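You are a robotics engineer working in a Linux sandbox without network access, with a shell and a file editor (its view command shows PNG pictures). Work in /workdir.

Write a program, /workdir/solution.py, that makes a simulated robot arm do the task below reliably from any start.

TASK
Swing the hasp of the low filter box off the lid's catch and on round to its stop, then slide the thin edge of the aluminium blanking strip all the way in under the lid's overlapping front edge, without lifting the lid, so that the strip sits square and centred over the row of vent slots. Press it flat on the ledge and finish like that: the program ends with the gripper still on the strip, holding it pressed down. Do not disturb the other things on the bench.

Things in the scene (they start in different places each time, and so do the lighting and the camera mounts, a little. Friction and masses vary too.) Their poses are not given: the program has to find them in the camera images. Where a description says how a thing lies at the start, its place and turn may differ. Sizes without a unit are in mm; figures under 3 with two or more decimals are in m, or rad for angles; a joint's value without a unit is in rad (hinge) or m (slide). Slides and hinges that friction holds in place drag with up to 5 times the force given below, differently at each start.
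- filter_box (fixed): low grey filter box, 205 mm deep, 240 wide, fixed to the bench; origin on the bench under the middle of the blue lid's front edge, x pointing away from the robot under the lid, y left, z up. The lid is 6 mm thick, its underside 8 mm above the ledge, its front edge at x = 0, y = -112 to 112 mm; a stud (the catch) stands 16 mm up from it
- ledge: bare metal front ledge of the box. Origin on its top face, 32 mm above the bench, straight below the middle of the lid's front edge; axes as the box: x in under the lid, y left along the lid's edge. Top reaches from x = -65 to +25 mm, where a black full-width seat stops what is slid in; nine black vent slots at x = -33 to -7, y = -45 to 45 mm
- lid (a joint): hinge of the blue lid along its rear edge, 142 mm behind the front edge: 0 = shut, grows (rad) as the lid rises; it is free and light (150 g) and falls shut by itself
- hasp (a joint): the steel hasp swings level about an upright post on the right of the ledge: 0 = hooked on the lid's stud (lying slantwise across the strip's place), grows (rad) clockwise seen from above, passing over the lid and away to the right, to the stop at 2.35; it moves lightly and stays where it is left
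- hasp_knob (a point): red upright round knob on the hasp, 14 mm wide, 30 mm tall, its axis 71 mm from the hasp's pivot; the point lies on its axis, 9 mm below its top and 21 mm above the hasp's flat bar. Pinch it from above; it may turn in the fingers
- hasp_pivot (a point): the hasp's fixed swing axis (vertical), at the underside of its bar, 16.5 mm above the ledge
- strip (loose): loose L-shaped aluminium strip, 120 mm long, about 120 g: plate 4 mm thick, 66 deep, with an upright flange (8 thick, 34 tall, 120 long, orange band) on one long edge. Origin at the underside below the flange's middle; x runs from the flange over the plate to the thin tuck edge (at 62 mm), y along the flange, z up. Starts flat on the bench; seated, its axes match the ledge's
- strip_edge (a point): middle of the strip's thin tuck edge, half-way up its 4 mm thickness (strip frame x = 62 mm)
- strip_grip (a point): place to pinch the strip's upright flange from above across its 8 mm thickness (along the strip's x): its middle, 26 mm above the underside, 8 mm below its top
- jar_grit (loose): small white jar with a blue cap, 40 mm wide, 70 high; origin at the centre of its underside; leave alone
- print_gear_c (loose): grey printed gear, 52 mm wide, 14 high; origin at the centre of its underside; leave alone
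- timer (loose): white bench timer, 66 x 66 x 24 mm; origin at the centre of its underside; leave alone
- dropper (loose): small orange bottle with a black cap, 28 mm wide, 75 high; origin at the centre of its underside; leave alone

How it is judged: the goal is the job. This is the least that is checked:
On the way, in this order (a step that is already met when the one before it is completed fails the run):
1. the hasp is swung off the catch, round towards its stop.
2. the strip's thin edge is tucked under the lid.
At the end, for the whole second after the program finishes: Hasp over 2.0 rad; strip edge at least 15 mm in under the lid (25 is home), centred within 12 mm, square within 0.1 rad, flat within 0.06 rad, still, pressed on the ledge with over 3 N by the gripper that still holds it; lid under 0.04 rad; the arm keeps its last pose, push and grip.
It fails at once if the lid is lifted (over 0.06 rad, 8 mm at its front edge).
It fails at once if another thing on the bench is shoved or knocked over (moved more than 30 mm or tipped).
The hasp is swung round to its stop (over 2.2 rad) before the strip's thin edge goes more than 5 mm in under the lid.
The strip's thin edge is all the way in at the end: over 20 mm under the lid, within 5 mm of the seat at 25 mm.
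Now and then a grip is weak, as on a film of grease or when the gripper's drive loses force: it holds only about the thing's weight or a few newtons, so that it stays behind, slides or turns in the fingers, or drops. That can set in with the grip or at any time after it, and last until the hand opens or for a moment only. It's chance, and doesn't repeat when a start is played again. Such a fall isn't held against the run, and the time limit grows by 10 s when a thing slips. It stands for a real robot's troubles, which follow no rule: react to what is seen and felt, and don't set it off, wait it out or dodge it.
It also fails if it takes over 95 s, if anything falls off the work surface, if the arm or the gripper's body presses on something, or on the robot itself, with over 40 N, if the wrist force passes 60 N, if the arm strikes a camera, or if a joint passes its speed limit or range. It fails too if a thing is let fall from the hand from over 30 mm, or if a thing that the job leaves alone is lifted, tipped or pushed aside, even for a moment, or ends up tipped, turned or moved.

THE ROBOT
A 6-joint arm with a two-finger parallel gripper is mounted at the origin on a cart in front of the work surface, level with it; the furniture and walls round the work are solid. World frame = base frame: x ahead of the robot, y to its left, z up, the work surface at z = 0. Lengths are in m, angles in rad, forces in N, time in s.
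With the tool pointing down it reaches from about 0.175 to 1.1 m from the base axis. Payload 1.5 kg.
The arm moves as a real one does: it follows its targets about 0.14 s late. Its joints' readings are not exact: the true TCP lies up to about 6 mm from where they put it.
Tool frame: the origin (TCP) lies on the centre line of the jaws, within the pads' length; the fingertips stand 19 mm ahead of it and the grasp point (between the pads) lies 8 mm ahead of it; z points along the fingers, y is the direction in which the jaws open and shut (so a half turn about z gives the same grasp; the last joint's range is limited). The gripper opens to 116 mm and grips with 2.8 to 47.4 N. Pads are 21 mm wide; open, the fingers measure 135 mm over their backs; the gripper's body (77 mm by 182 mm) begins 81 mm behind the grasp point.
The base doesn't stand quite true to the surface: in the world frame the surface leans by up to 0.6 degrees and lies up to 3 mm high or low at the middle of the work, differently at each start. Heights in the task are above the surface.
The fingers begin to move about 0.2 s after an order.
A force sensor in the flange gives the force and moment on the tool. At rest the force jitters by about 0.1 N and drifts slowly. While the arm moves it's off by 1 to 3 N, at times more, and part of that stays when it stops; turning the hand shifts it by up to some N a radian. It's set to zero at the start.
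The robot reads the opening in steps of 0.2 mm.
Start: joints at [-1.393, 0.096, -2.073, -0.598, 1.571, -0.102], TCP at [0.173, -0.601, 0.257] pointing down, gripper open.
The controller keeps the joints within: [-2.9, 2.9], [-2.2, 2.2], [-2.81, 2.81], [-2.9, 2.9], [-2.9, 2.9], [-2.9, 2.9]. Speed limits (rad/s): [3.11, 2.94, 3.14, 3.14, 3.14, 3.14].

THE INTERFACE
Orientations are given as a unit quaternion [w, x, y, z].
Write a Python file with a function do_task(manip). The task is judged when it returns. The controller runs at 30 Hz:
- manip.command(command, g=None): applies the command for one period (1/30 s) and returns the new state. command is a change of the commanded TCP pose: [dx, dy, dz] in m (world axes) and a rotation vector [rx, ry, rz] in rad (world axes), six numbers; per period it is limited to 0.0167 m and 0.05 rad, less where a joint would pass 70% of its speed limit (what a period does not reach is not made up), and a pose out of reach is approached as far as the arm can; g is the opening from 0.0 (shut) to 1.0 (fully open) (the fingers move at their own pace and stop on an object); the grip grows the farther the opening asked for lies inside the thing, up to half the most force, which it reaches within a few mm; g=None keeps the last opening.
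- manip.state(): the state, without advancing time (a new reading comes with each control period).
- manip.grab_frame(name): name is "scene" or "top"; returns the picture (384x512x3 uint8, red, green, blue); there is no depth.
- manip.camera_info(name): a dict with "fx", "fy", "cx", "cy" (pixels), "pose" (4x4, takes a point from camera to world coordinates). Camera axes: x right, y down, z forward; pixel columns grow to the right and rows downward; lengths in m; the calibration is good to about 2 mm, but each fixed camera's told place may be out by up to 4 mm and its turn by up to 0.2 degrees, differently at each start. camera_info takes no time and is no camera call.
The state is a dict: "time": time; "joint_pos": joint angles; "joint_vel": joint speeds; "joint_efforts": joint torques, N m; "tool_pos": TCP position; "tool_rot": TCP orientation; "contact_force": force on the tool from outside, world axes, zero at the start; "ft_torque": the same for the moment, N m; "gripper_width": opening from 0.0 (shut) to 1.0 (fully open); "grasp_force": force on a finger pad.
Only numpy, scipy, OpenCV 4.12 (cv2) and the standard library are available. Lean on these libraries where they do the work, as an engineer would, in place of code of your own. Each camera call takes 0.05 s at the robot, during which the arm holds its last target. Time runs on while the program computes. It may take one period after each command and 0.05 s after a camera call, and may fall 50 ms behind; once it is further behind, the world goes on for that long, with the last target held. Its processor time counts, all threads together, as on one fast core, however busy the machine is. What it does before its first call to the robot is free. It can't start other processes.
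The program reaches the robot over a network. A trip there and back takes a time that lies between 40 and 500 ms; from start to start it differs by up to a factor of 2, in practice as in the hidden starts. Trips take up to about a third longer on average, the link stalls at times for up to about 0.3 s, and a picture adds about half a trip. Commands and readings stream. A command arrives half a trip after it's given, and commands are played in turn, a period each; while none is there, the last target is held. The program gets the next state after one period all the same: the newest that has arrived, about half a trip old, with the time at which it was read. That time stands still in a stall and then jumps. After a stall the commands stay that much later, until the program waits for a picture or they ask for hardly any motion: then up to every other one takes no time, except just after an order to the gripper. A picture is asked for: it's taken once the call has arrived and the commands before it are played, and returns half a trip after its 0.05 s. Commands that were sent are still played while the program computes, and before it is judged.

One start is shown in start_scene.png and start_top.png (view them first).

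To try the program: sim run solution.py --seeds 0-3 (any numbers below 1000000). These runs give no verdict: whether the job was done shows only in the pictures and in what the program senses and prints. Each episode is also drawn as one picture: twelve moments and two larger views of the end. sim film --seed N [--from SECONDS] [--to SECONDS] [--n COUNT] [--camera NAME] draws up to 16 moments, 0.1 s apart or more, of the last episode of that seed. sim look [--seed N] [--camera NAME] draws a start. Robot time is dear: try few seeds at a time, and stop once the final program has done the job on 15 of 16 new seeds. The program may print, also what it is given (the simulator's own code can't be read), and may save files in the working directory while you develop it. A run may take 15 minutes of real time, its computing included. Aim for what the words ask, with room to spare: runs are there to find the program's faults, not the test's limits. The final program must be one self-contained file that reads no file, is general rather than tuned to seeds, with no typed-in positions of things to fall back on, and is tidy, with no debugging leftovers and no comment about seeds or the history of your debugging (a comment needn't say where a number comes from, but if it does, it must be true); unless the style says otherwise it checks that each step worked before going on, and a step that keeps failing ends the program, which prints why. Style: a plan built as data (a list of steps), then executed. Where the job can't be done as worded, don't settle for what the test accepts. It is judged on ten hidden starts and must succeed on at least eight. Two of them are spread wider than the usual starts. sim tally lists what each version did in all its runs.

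View /workdir/start_scene.png

View /workdir/start_top.png

```bash
cd /workdir; ls -la; sim --help; sim run --help; sim look --help; sim film --help; nproc; python3 -c "import scipy,numpy,cv2;print(scipy.__version__,numpy.__version__,cv2.__version__)"
```

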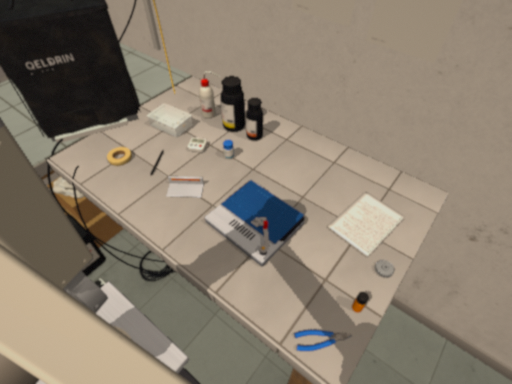

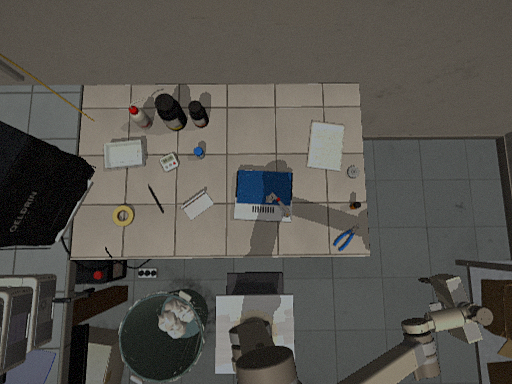

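```text
total 592
drwxr-xr-x  3 agent agent   4096 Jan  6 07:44 .
drwxr-xr-x 23 root  root    4096 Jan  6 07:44 ..
drwxr-xr-x  2 agent agent   4096 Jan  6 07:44 pics
-rw-r--r--  1 agent agent 243562 Jan  1  1970 start_scene.png
-rw-r--r--  1 agent agent 347393 Jan  1  1970 start_top.png
usage: sim [-h] {run,look,film,tally} ...

positional arguments:
  {run,look,film,tally}

options:
  -h, --help            show this help message and exit
usage: sim run [-h] [--seeds SEEDS] [--film] program

positional arguments:
  program

options:
  -h, --help     show this help message and exit
  --seeds SEEDS
  --film
usage: sim look [-h] [--seed SEED] [--camera CAMERA]

options:
  -h, --help       show this help message and exit
  --seed SEED
  --camera CAMERA
usage: sim film [-h] [--seed SEED] [--from START] [--to STOP] [--n N]
                [--camera CAMERA]

options:
  -h, --help       show this help message and exit
  --seed SEED
  --from START
  --to STOP
  --n N
  --camera CAMERA
4
1.16.1 2.3.5 4.12.0
```

```bash
cd /workdir; mkdir -p data; cat > grab.py <<'E'
import numpy as np, pickle, time
def do_task(manip):
    d={'state':manip.state()}
    for n in ('scene','top'):
        d[n+'_info']=manip.camera_info(n)
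        d[n]=[manip.grab_frame(n) for _ in range(4)]
    print(d['state'],d['scene_info'],d['top_info'],manip.state()['time'])
    pickle.dump(d,open('data/g_%d.pkl'%int(time.time()*1000),'wb'))
E
time sim run grab.py --seeds 0-1; ls -la data pics; sim look --seed 2; sim tally
```

```text
seed 0: ran (5.22 s)
  peaks (forces smoothed over 0.04 s; joint_speed as a share of its limit): {'wrist_N': 0.04, 'joint_speed': 0.0}
  printed:
    {'time': 0.0, 'joint_pos': array([-1.3935072 ,  0.09600935, -2.07381316, -0.59747223,  1.57079981,
           -0.10252151]), 'joint_vel': array([ 1.16241615e-03, -2.87343501e-04, -1.10076539e-03, -2.00766404e-03,
           -1.66680143e-03,  2.14976016e-05]), 'joint_efforts': array([-4.79530819e-02, -2.04634099e+01,  2.07460584e+01, -2.36747145e+00,
           -9.89240361e-04,  2.41733558e-03]), 'tool_pos': array([ 0.17248946, -0.60027149,  0.25669693]), 'tool_rot': array([-5.29761786e-04,  7.98803131e-01, -6.01592016e-01, -5.68370266e-04]), 'contact_force': array([0., 0., 0.]), 'ft_torque': array([-6.23532577e-05, -8.77330256e-04,  5.30706196e-04]), 'grasp_force': 0.0, 'gripper_width': 0.9992932253059819} {'fx': 327.82138199288477, 'fy': 327.82138199288477, 'cx': 254.77376751579413, 'cy': 193.98455470904207, 'pose': array([[ 0.65522597, -0.59539948,  0.46494987,  0.09381927],
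           [-0.75500241, -0.49535024,  0.42965043, -0.45453016],
           [-0.02550061, -0.63255639, -0.77409439,  0.85783926],
           [ 0.        ,  0.        ,  0.        ,  1.        ]])} {'fx': 328.30388303919216, 'fy': 328.30388303919216, 'cx': 257.66201684646853, 'cy': 188.084597842341, 'pose': array([[ 0.00403142, -0.98644517,  0.16404171,  0.37610605],
           [-0.99998686, -0.00345736,  0.00378486,  0.00496842],
           [-0.00316641, -0.16405481, -0.98644614,  1.37267137],
           [ 0.        ,  0.        ,  0.        ,  1.        ]])} 3.775
seed 1: ran (4.59 s)
  peaks (forces smoothed over 0.04 s; joint_speed as a share of its limit): {'wrist_N': 0.03, 'joint_speed': 0.0}
  printed:
    {'time': 0.0, 'joint_pos': array([-1.39350239,  0.09602175, -2.07382555, -0.5974827 ,  1.57079789,
           -0.10249521]), 'joint_vel': array([ 0.00010379,  0.0005406 , -0.00104716, -0.00114326,  0.00181985,
            0.00188102]), 'joint_efforts': array([ 1.72002836e-01, -2.87002556e+01,  2.06916469e+01, -2.36275124e+00,
            1.36200858e-02,  5.73327461e-03]), 'tool_pos': array([ 0.17249118, -0.60026655,  0.25668385]), 'tool_rot': array([-5.33921640e-04,  7.98796661e-01, -6.01600598e-01, -5.74282961e-04]), 'contact_force': array([0., 0., 0.]), 'ft_torque': array([0.01016876, 0.00677878, 0.0038317 ]), 'grasp_force': 0.0, 'gripper_width': 0.9992932253059819} {'fx': 327.82138199288477, 'fy': 327.82138199288477, 'cx': 254.77376751579413, 'cy': 193.98455470904207, 'pose': array([[ 0.66200557, -0.58246717,  0.47167851,  0.11613291],
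           [-0.74945826, -0.50789003,  0.42468816, -0.43147489],
           [-0.0078061 , -0.63464929, -0.77276086,  0.86613843],
           [ 0.        ,  0.        ,  0.        ,  1.        ]])} {'fx': 328.30388303919216, 'fy': 328.30388303919216, 'cx': 257.66201684646853, 'cy': 188.084597842341, 'pose': array([[-0.01916031, -0.99112581,  0.13153898,  0.38944346],
           [-0.9997982 ,  0.01819907, -0.00850607,  0.00191186],
           [ 0.00603669, -0.13167541, -0.9912745 ,  1.36849361],
           [ 0.        ,  0.        ,  0.        ,  1.        ]])} 3.175
2 run
data:
total 9232
drwxr-xr-x 2 agent agent    4096 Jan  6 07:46 .
drwxr-xr-x 4 agent agent    4096 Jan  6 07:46 ..
-rw-r--r-- 1 agent agent 4720241 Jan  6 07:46 g_1799221576819.pkl
-rw-r--r-- 1 agent agent 4720241 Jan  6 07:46 g_1799221577186.pkl

pics:
total 8
drwxr-xr-x 2 agent agent 4096 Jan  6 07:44 .
drwxr-xr-x 4 agent agent 4096 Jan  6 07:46 ..
picture: /workdir/pics/look_1.png
version 1, grab.py: 2 runs, on seeds 0-1; peak wrist force 0 N, highest fall 0 mm, largest shift of a thing to be left alone 1 mm
The program as it stands hasn't run.

real	0m7.978s
user	0m0.020s
sys	0m0.008s
```

View /workdir/pics/look_1.png

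```bash
cd /workdir; cat > v.py <<'E'
import pickle,glob,numpy as np,cv2
fs=sorted(glob.glob('data/g_*.pkl'))
rows=[]
for f in fs:
    d=pickle.load(open(f,'rb'))
    r=[]
    for n in('top','scene'):
        im=np.mean(d[n],0); print(n,np.std(np.array(d[n],float),0).mean())
        r.append(cv2.resize(im,None,fx=2,fy=2,interpolation=cv2.INTER_CUBIC))
    rows.append(np.hstack(r))
cv2.imwrite('pics/a.png',np.vstack(rows)[...,::-1].clip(0,255).astype('uint8'))
E
python3 v.py
```

View /workdir/pics/a.png

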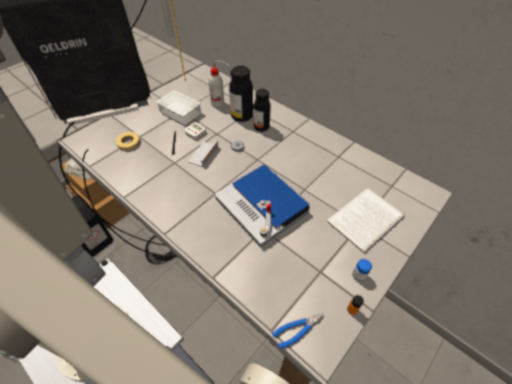

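```text
top 2.4343182059319326
scene 0.5383909025211566
top 2.370673392394121
scene 0.5196125424890297
```

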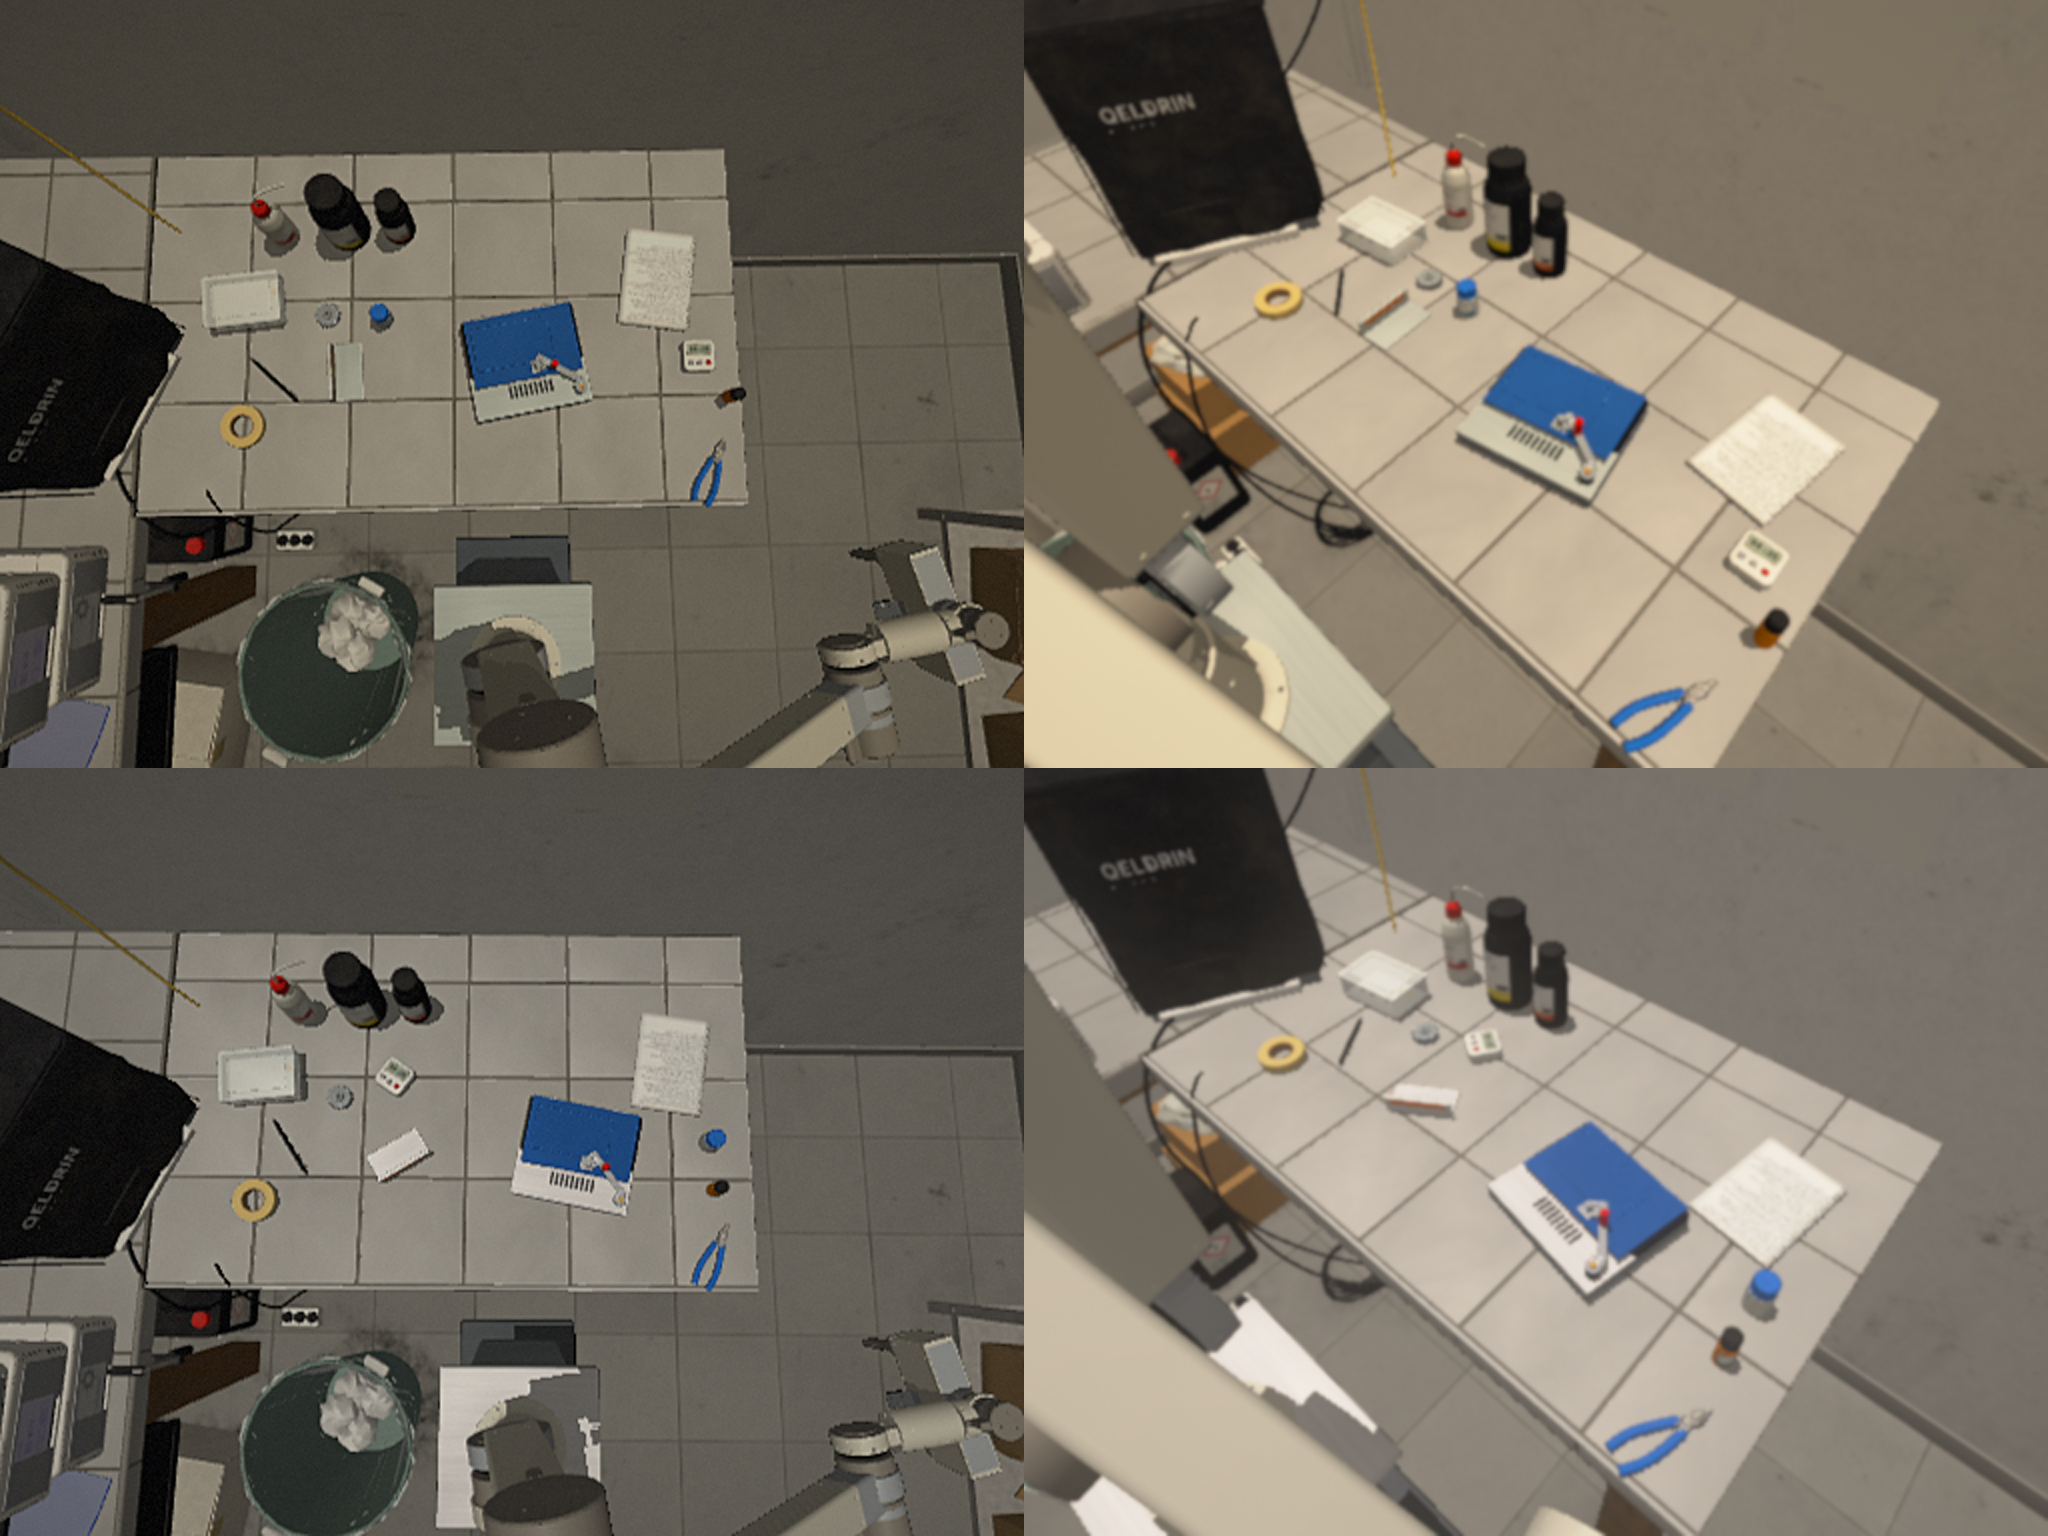

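```bash
cd /workdir; sed -i 's/range(4)/range(2)/; /print(/d' grab.py; sim run grab.py --seeds 2-13 | grep ran; cat > v.py <<'E'
import pickle,glob,numpy as np,cv2
fs=sorted(glob.glob('data/g_*.pkl'))
def proj(info,P):
    T=np.linalg.inv(info['pose']);c=P@T[:3,:3].T+T[:3,3]
    return np.stack([info['fx']*c[...,0]/c[...,2]+info['cx'],info['fy']*c[...,1]/c[...,2]+info['cy']],-1)
def rect(im,info,x0,x1,y0,y1,z,res):
    X,Y=np.meshgrid(np.arange(x1,x0,-res),np.arange(y1,y0,-res),indexing='ij')
    uv=proj(info,np.stack([X,Y,X*0+z],-1)).astype('f4')
    return cv2.remap(im.astype('f4'),uv[...,0],uv[...,1],cv2.INTER_CUBIC)
if __name__=='__main__':
  rows=[]
  for f in fs:
    d=pickle.load(open(f,'rb'))
    rows.append(np.hstack([rect(np.mean(d[n],0),d[n+'_info'],.3,.8,-.45,.55,0,.002) for n in('top','scene')]))
  cv2.imwrite('pics/a.png',np.hstack([np.vstack(rows[:7]),np.vstack(rows[7:14])])[...,::-1].clip(0,255).astype('uint8'))
E
python3 v.py
```

View /workdir/pics/a.png

```text
seed 2: ran (3.36 s)
seed 3: ran (3.93 s)
seed 4: ran (2.75 s)
seed 5: ran (3.58 s)
seed 6: ran (2.87 s)
seed 7: ran (3.83 s)
seed 8: ran (3.24 s)
seed 9: ran (2.85 s)
seed 10: ran (3.46 s)
seed 11: ran (2.91 s)
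seed 12: ran (3.21 s)
seed 13: ran (3.45 s)
```

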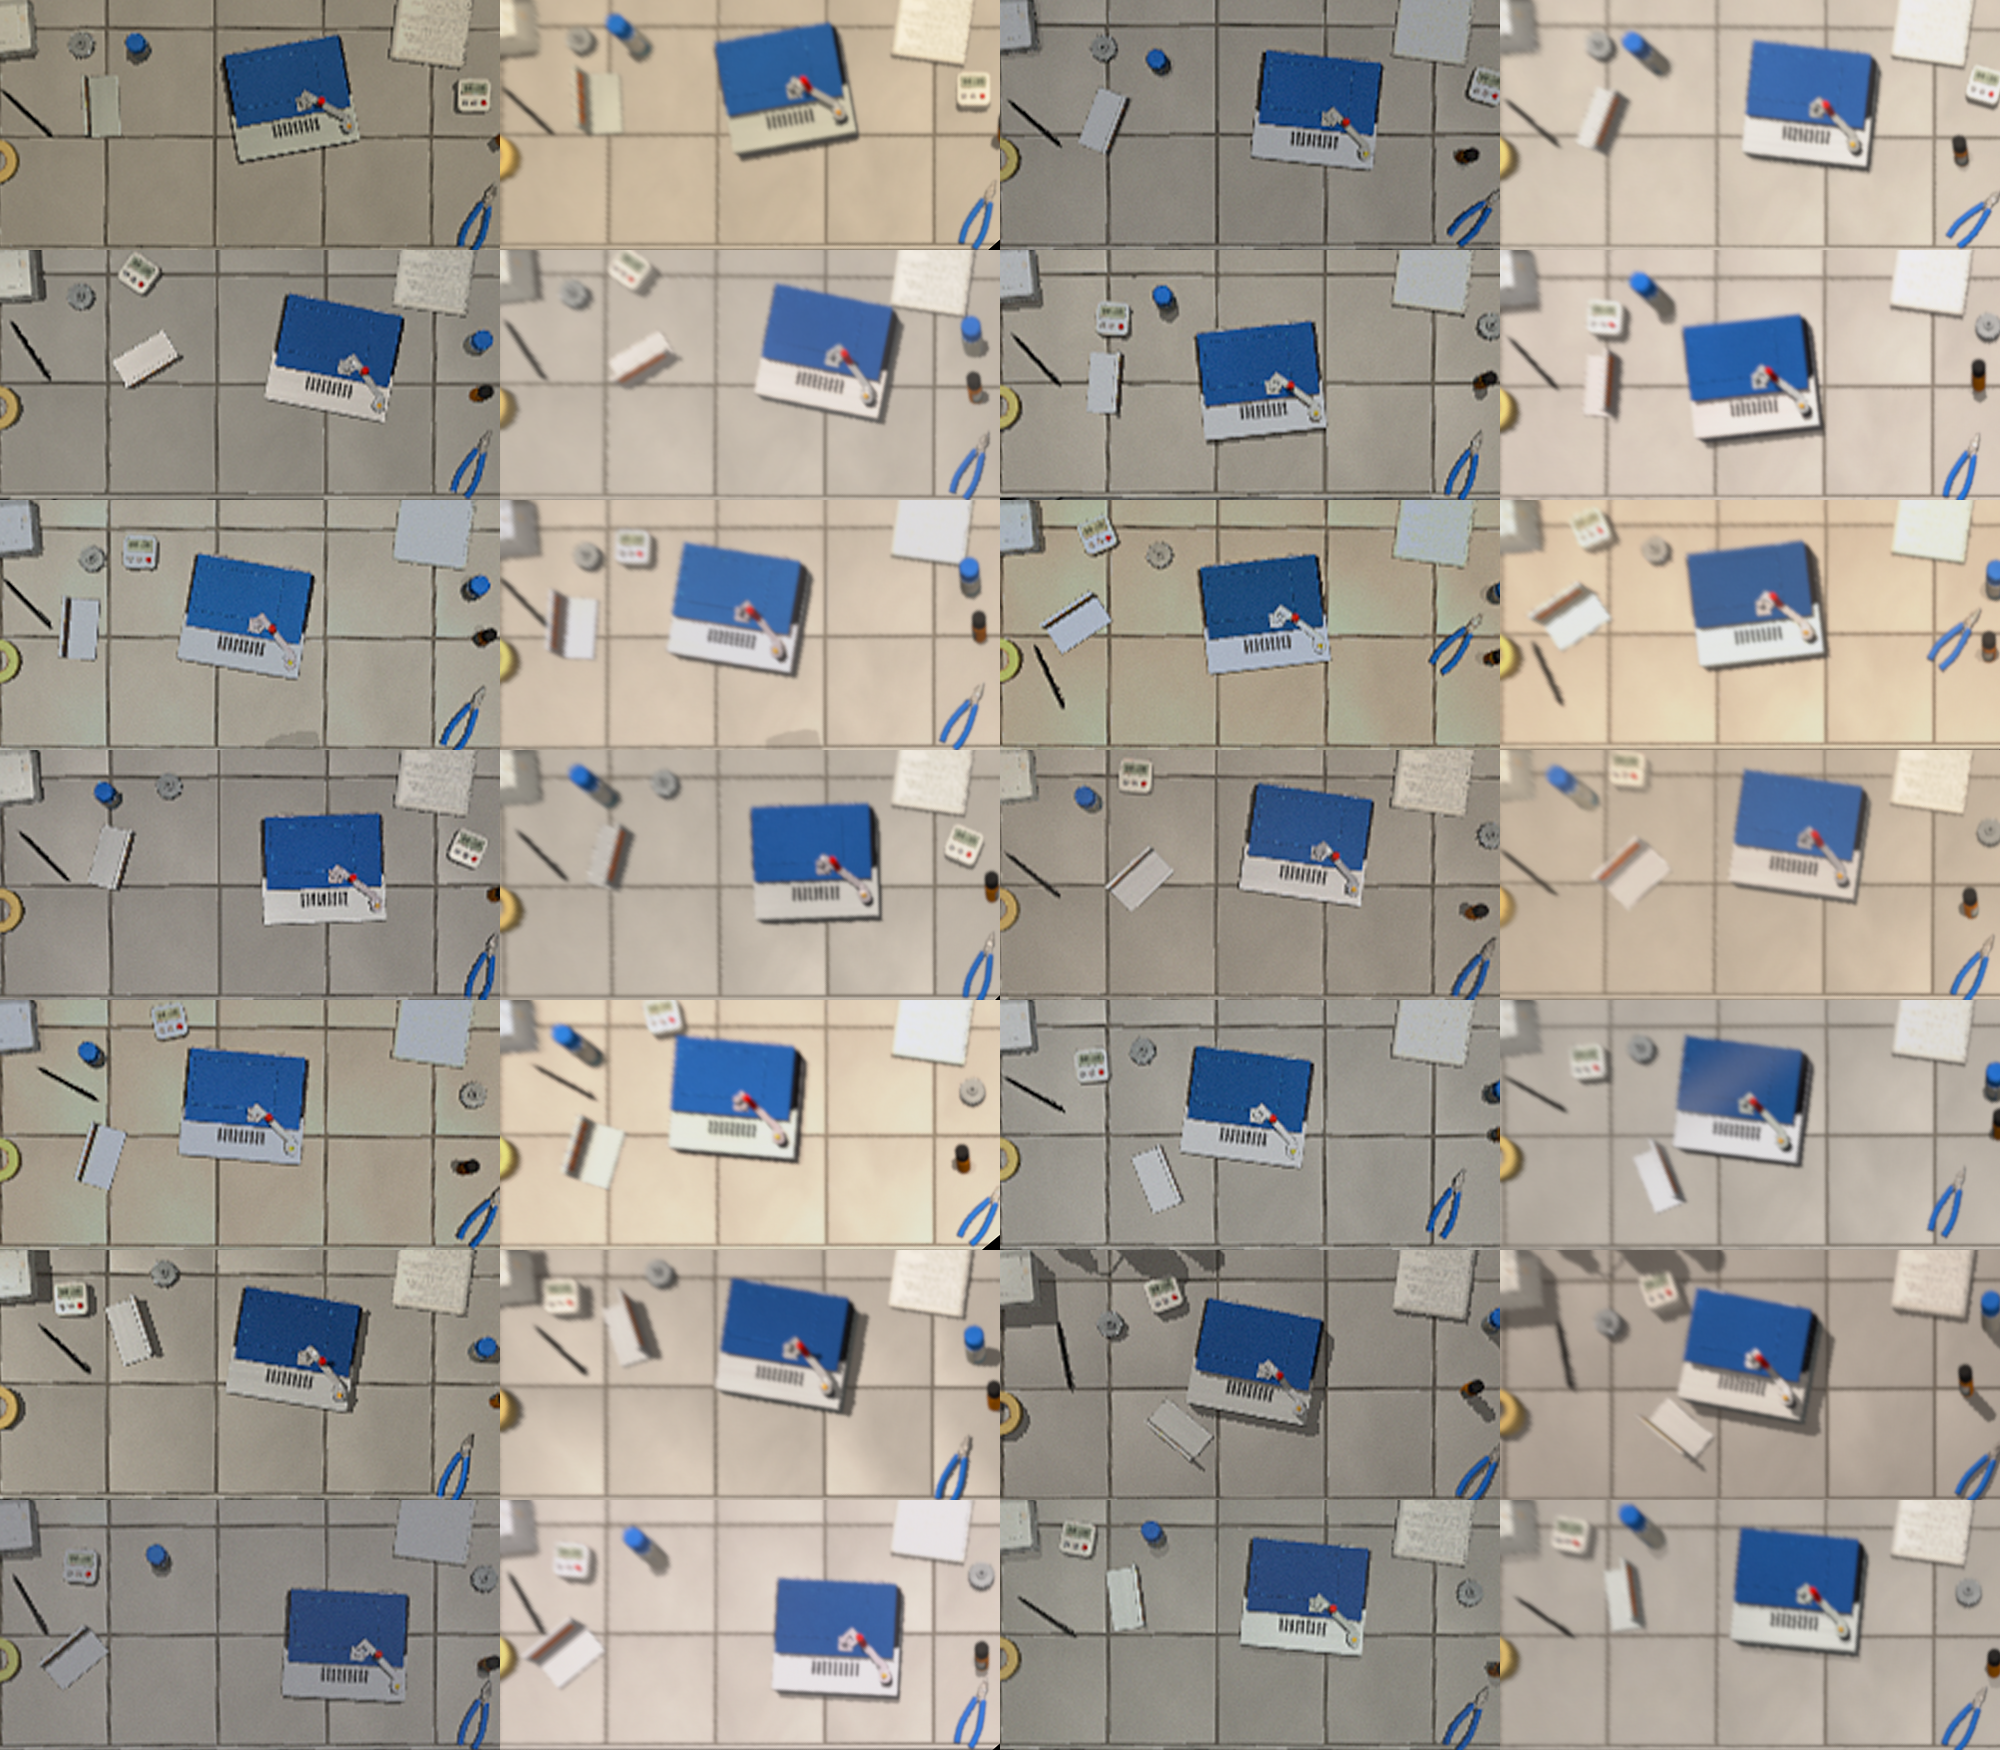

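```bash
cd /workdir; cat > v2.py <<'E'
from v import *
c=[(103,105),(146,358),(80,628),(110,857),(101,1155),(130,1330),(75,1657),(1104,120),(1105,383),(1076,622),(1140,878),(1158,1179),(1181,1428),(1125,1598)]
C=[(.8-(v%250)*.002,.55-(u%1000)*.002) for u,v in c]
if __name__=='__main__':
  t=[]
  for f,(x,y) in zip(fs,C):
    d=pickle.load(open(f,'rb'))
    r=[]
    for n in('top','scene'):
        u,v=proj(d[n+'_info'],np.array([x,y,0.01])).round().astype(int)
        r.append(cv2.resize(np.mean(d[n],0)[v-28:v+28,u-28:u+28],None,fx=6,fy=6,interpolation=cv2.INTER_NEAREST))
    t.append(np.hstack(r))
  t.append(t[0]*0)
  cv2.imwrite('pics/a.png',np.vstack([np.hstack(t[i:i+3]) for i in range(0,15,3)])[...,::-1].clip(0,255).astype('uint8'))
  t=[]
  for f in [fs[0],fs[1],fs[4]]:
    d=pickle.load(open(f,'rb'))
    r=[]
    for n in('top','scene'):
        im=np.mean(d[n],0); m=(im[...,2]>1.8*im[...,0]+10); k,l,s,ce=cv2.connectedComponentsWithStats(m.astype('u1'));u,v=ce[1+s[1:,4].argmax()].astype(int)
        r.append(cv2.resize(im[v-30:v+45,u-55:u+55],None,fx=8,fy=8,interpolation=cv2.INTER_NEAREST))
    t.append(np.hstack(r))
  cv2.imwrite('pics/b.png',np.vstack(t)[...,::-1].clip(0,255).astype('uint8'))
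E
python3 v2.py
```

View /workdir/pics/a.png

View /workdir/pics/b.png

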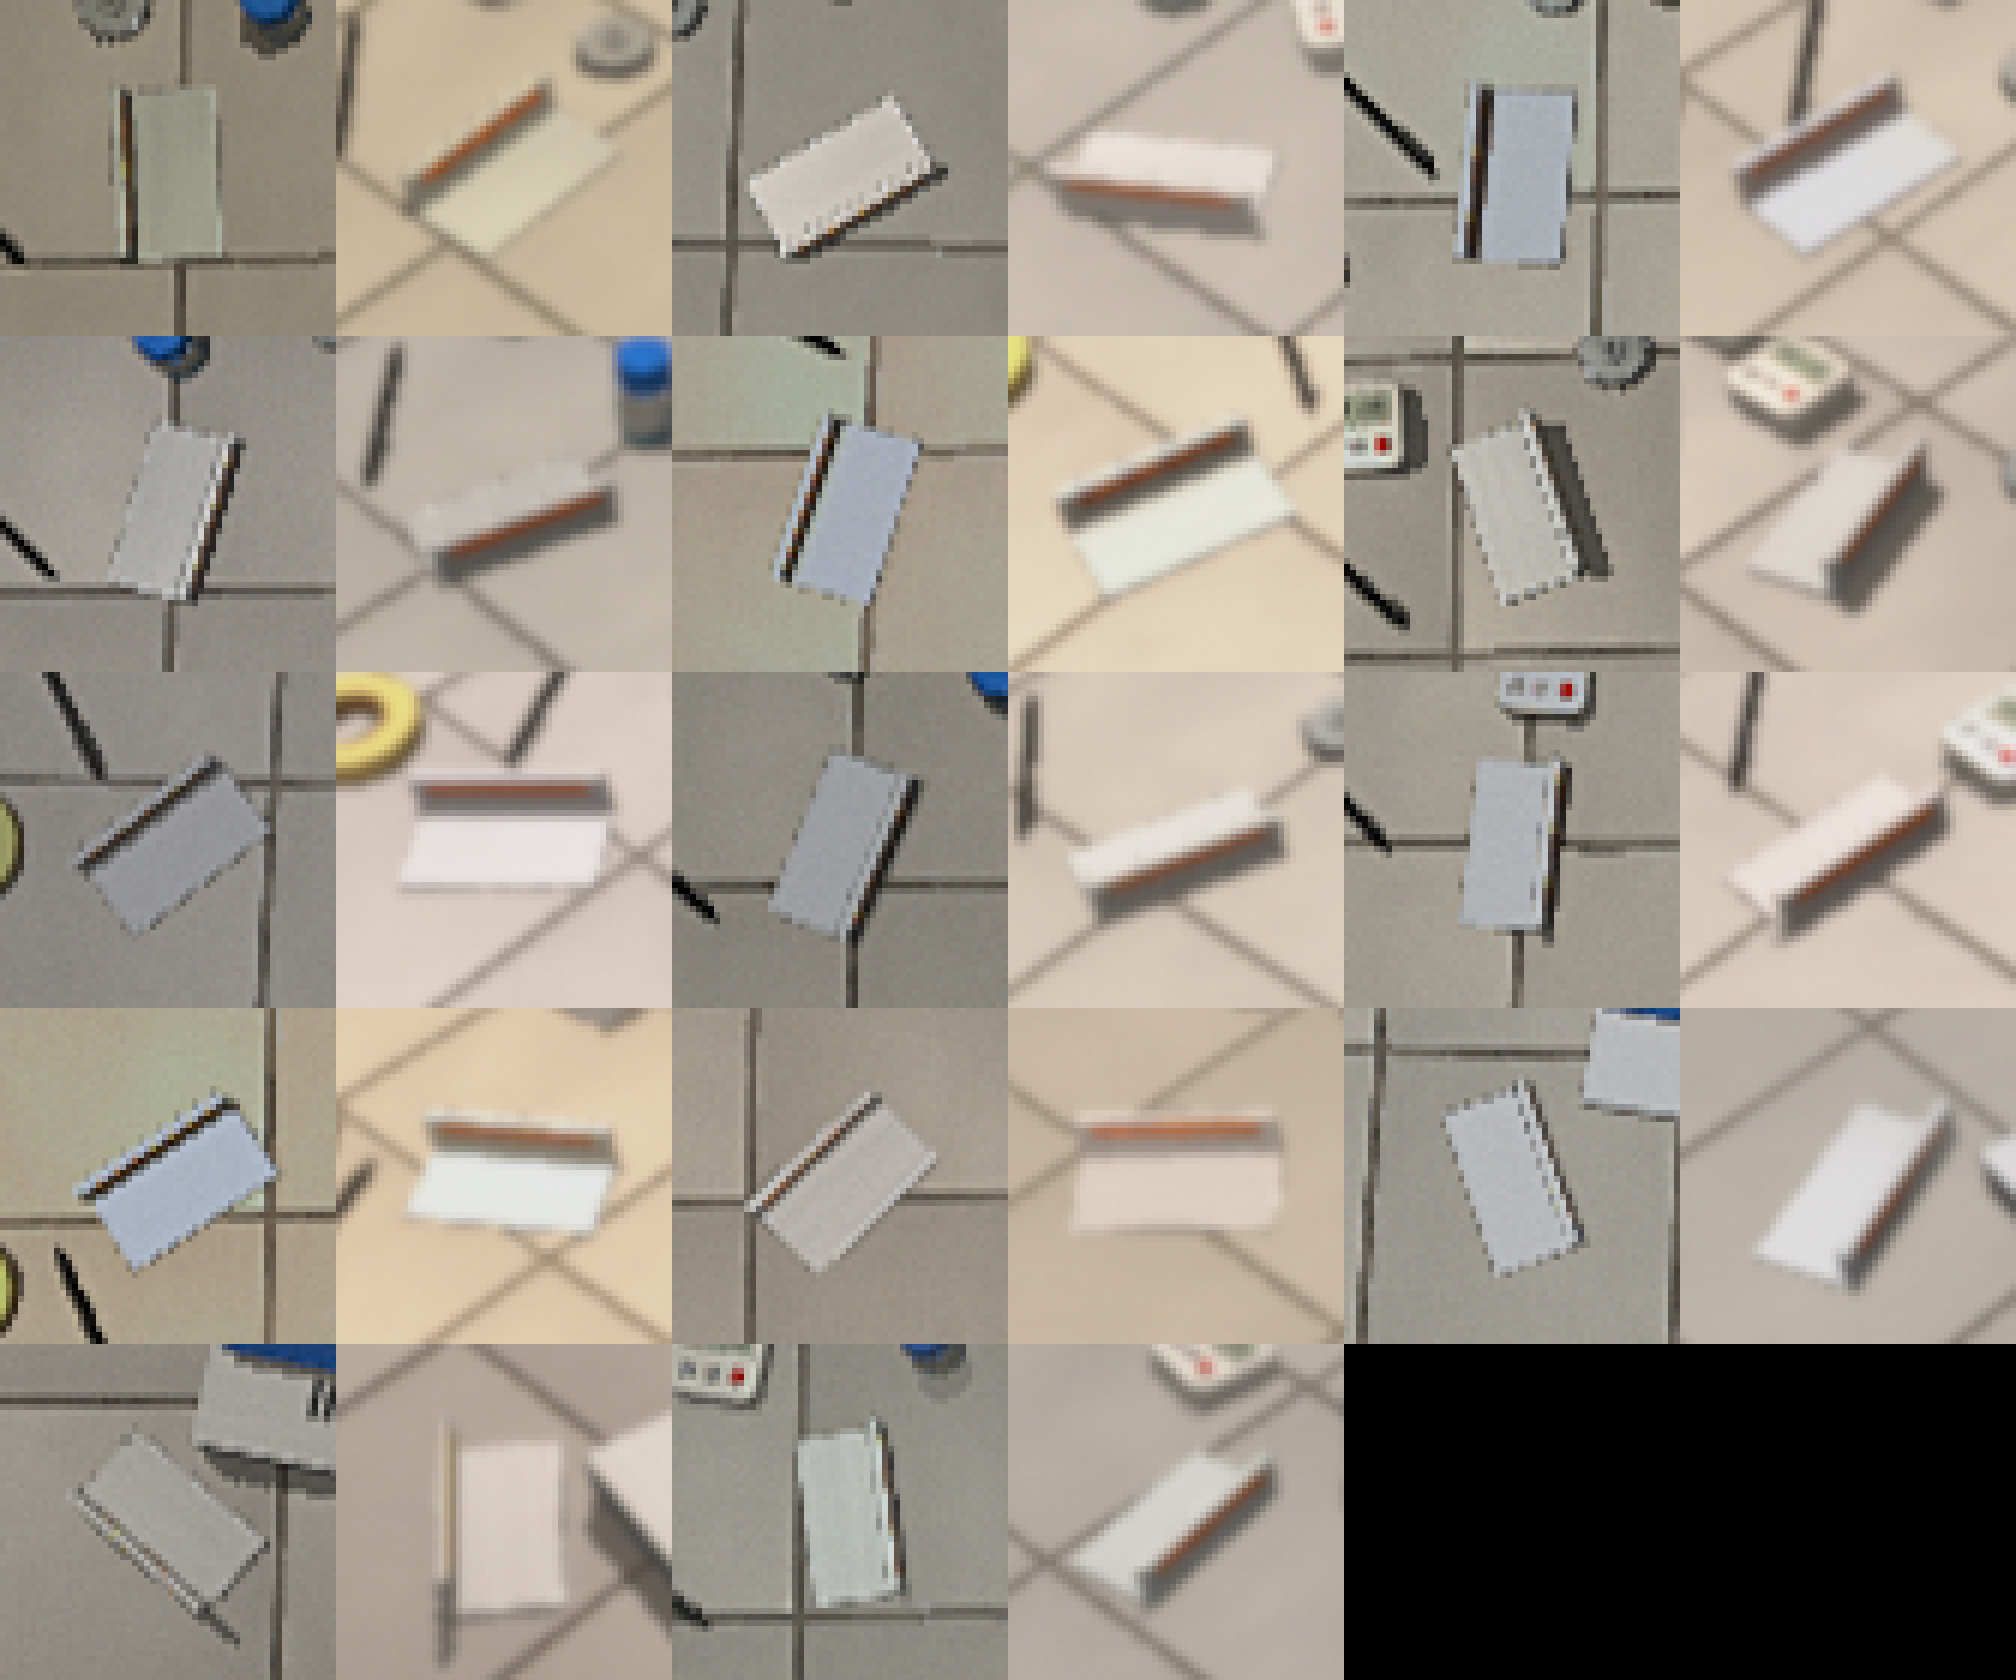

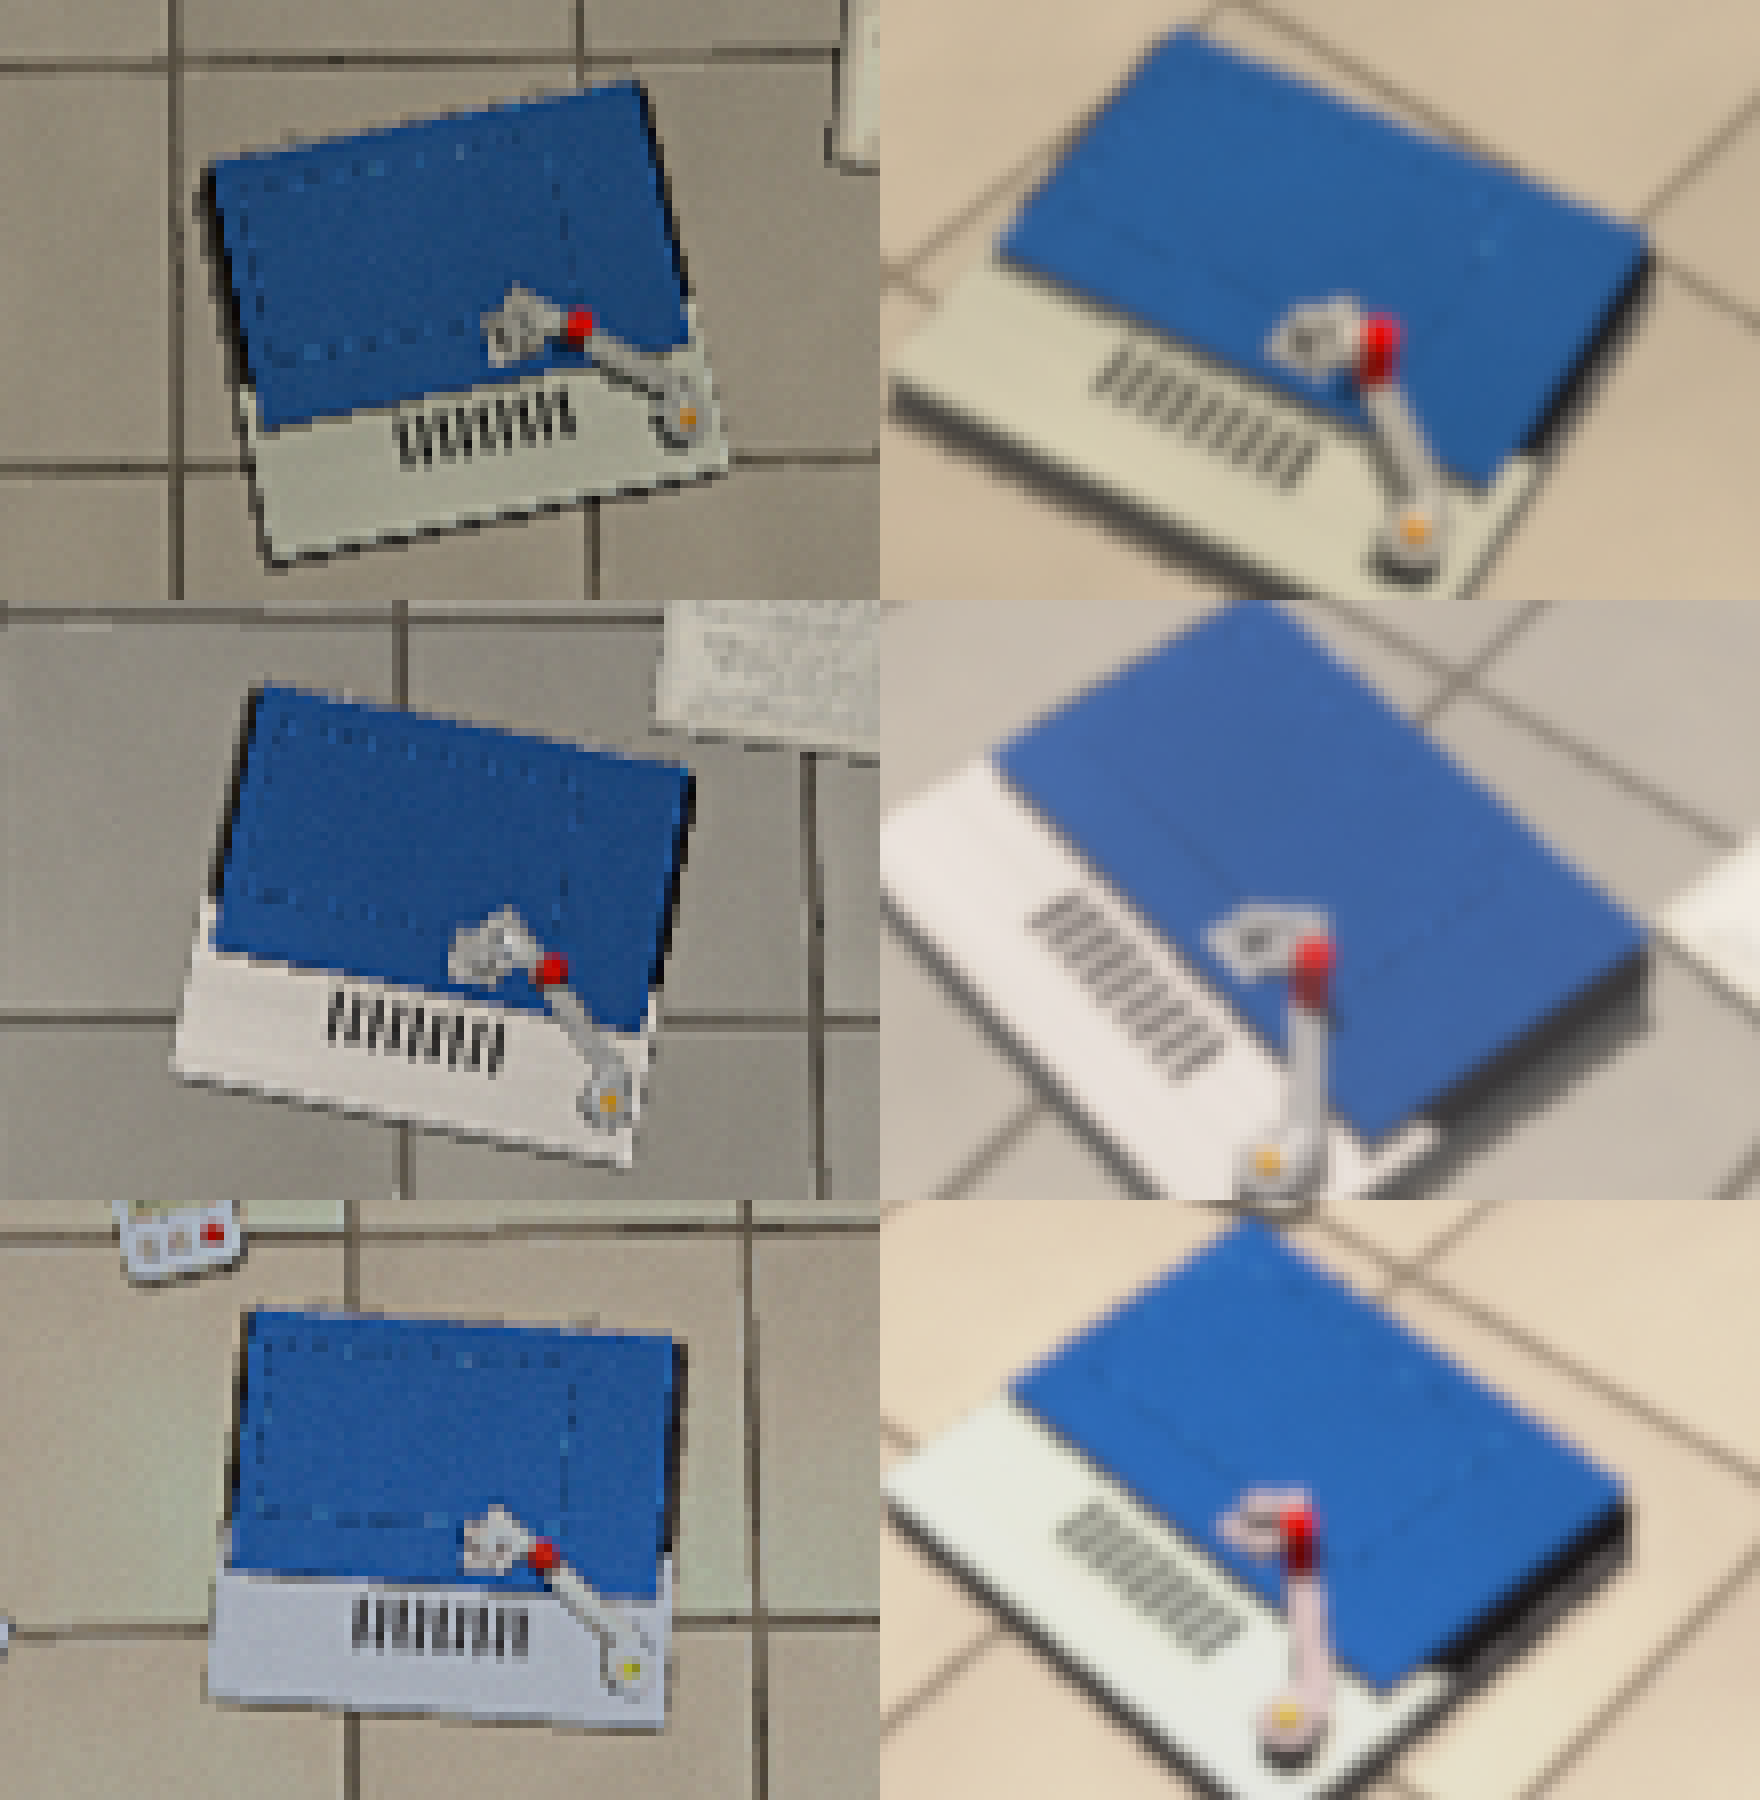

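```bash
cd /workdir; cat > p1.py <<'E'
from v import *
from scipy.optimize import least_squares
from scipy.ndimage import map_coordinates as mc
def Rz(a): c,s=np.cos(a),np.sin(a); return np.array([[c,-s,0],[s,c,0],[0,0,1]])
def back(info,uv,z):
    uv=np.asarray(uv,float);d=np.stack([(uv[...,0]-info['cx'])/info['fx'],(uv[...,1]-info['cy'])/info['fy'],uv[...,0]*0+1],-1)@info['pose'][:3,:3].T
    o=info['pose'][:3,3];return o+d*((z-o[2])/d[...,2])[...,None]
def lid(im,info):
    b=im[...,2]-im[...,0]; m=(b/(im.sum(2)+20)>0.12).astype('u1')
    k,l,s,ce=cv2.connectedComponentsWithStats(m);i=1+s[1:,4].argmax()
    v,u=np.nonzero(l==i);P=back(info,np.c_[u,v],.046)[:,:2]
    (x,y),(w,h),a=cv2.minAreaRect(P.astype('f4')*1000);a=np.radians(a)
    if w>h:a+=np.pi/2
    a=(a+np.pi/2)%np.pi-np.pi/2
    c=np.array([x/1e3,y/1e3,.046]);out=[]
    R=Rz(a);s=np.linspace(-.012,.012,49)
    pts=[]
    for n,half,L in(((1,0),.071,.1),((-1,0),.071,.1),((0,1),.112,.06),((0,-1),.112,.06)):
        n=np.array([*n,0.]);t=np.array([-n[1],n[0],0])
        ts=np.linspace(-L,L,41);Q=c+(n*(half+s[None,:,None])+t*ts[:,None,None])@R.T
        uv=proj(info,Q);pr=mc(b,[uv[...,1],uv[...,0]],order=1)
        hi=pr[:,:8].mean(1,keepdims=True);lo=pr[:,-8:].mean(1,keepdims=True)
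        e=((pr-lo)/(hi-lo)).clip(0,1).mean(1)*.0245-.01225
        ok=(hi-lo)[:,0]>.7*np.median(hi-lo)
        pts.append((c+(n*(half+e[:,None])+t*ts[:,None])@R.T)[ok])
    def res(p):
        q=[(P-[p[0],p[1],0])@Rz(p[2]) for P in pts]
        return np.r_[q[0][:,0]-p[3],q[1][:,0],q[2][:,1]-p[4]/2,q[3][:,1]+p[4]/2]*1e3
    o=c-R@[.071,0,0]
    r=least_squares(res,[o[0],o[1],a,.142,.224],loss='soft_l1')
    return r.x
def tri(infos,uvs):
    A=0;b=0
    for i,uv in zip(infos,uvs):
        o=i['pose'][:3,3];d=back(i,uv,0.)-o;d/=np.linalg.norm(d);M=np.eye(3)-np.outer(d,d);A=A+M;b=b+M@o
    return np.linalg.solve(A,b)
if __name__=='__main__':
  np.set_printoptions(precision=1,suppress=True,linewidth=200)
  acc={}
  for f in fs:
    d=pickle.load(open(f,'rb'));o=[]
    for n in('top','scene'):
        im=np.mean(d[n],0);p=lid(im,d[n+'_info']);o.append(p*1e3)
        for z in(.032,.056,.082):
            X,Y=np.meshgrid(np.arange(.16,-.09,-.0005),np.arange(.14,-.14,-.0005),indexing='ij')
            uv=proj(d[n+'_info'],np.stack([X,Y,X*0+z],-1)@Rz(p[2]).T+[p[0],p[1],0]).astype('f4')
            acc.setdefault((n,z),[]).append(cv2.remap(im.astype('f4'),uv[...,0],uv[...,1],cv2.INTER_CUBIC))
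    print(o[0],o[1],(o[1]-o[0])[:3])
  cv2.imwrite('pics/a.png',np.vstack([np.hstack([np.mean(acc[n,z],0) for z in(.032,.056,.082)]) for n in('top','scene')])[...,::-1].clip(0,255).astype('u1'))
E
python3 p1.py
```

View /workdir/pics/a.png

```text
[562.1 -36.4 180.  139.8 224.9] [564.5 -43.2 179.4 140.7 225.3] [ 2.3 -6.8 -0.7]
[ 543.  -108.5 -196.2  140.1  225.3] [ 538.5 -108.1 -200.6  141.2  225.5] [-4.5  0.5 -4.4]
[ 527.1   63.1 -172.1  139.3  224.4] [ 528.6   63.  -165.   139.9  223.8] [ 1.4 -0.1  7.1]
[520.1 -95.1  36.1 139.7 223.5] [517.1 -94.7  34.6 141.  223.1] [-3.1  0.4 -1.5]
[545.1  64.4 -89.5 139.2 224.3] [545.4  63.  -88.9 140.1 224.4] [ 0.3 -1.4  0.6]
[ 559.5  -31.1 -165.7  139.8  225.1] [ 551.9  -30.4 -169.5  140.   224. ] [-7.6  0.7 -3.8]
[ 469.4 -136.5  -48.4  140.4  224.8] [ 471.1 -133.1  -50.9  140.3  224.6] [ 1.7  3.4 -2.6]
[ 537.7  -78.1 -109.3  139.9  224.4] [ 531.9  -79.3 -115.1  141.   224.2] [-5.8 -1.2 -5.8]
[497.8  25.3 110.1 139.4 224.4] [489.7  26.  107.4 140.  223.9] [-8.   0.7 -2.7]
[530.1  18.2 113.6 139.4 225.8] [533.7  17.9 113.4 140.  223.5] [ 3.6 -0.3 -0.2]
[ 568.4  -57.3 -142.4  139.8  224.6] [ 569.4  -56.1 -145.7  141.7  225.6] [ 1.   1.1 -3.3]
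[ 543.9   59.7 -131.   139.7  224.4] [ 542.9   54.  -127.1  140.6  223.1] [-1.  -5.7  4. ]
[ 534.4   46.1 -187.1  139.8  224. ] [ 532.5   42.7 -186.7  139.8  222.3] [-1.8 -3.5  0.4]
[564.1 -55.8 -98.1 140.1 224.6] [560.1 -56.6 -99.7 140.3 224. ] [-3.9 -0.9 -1.6]
```

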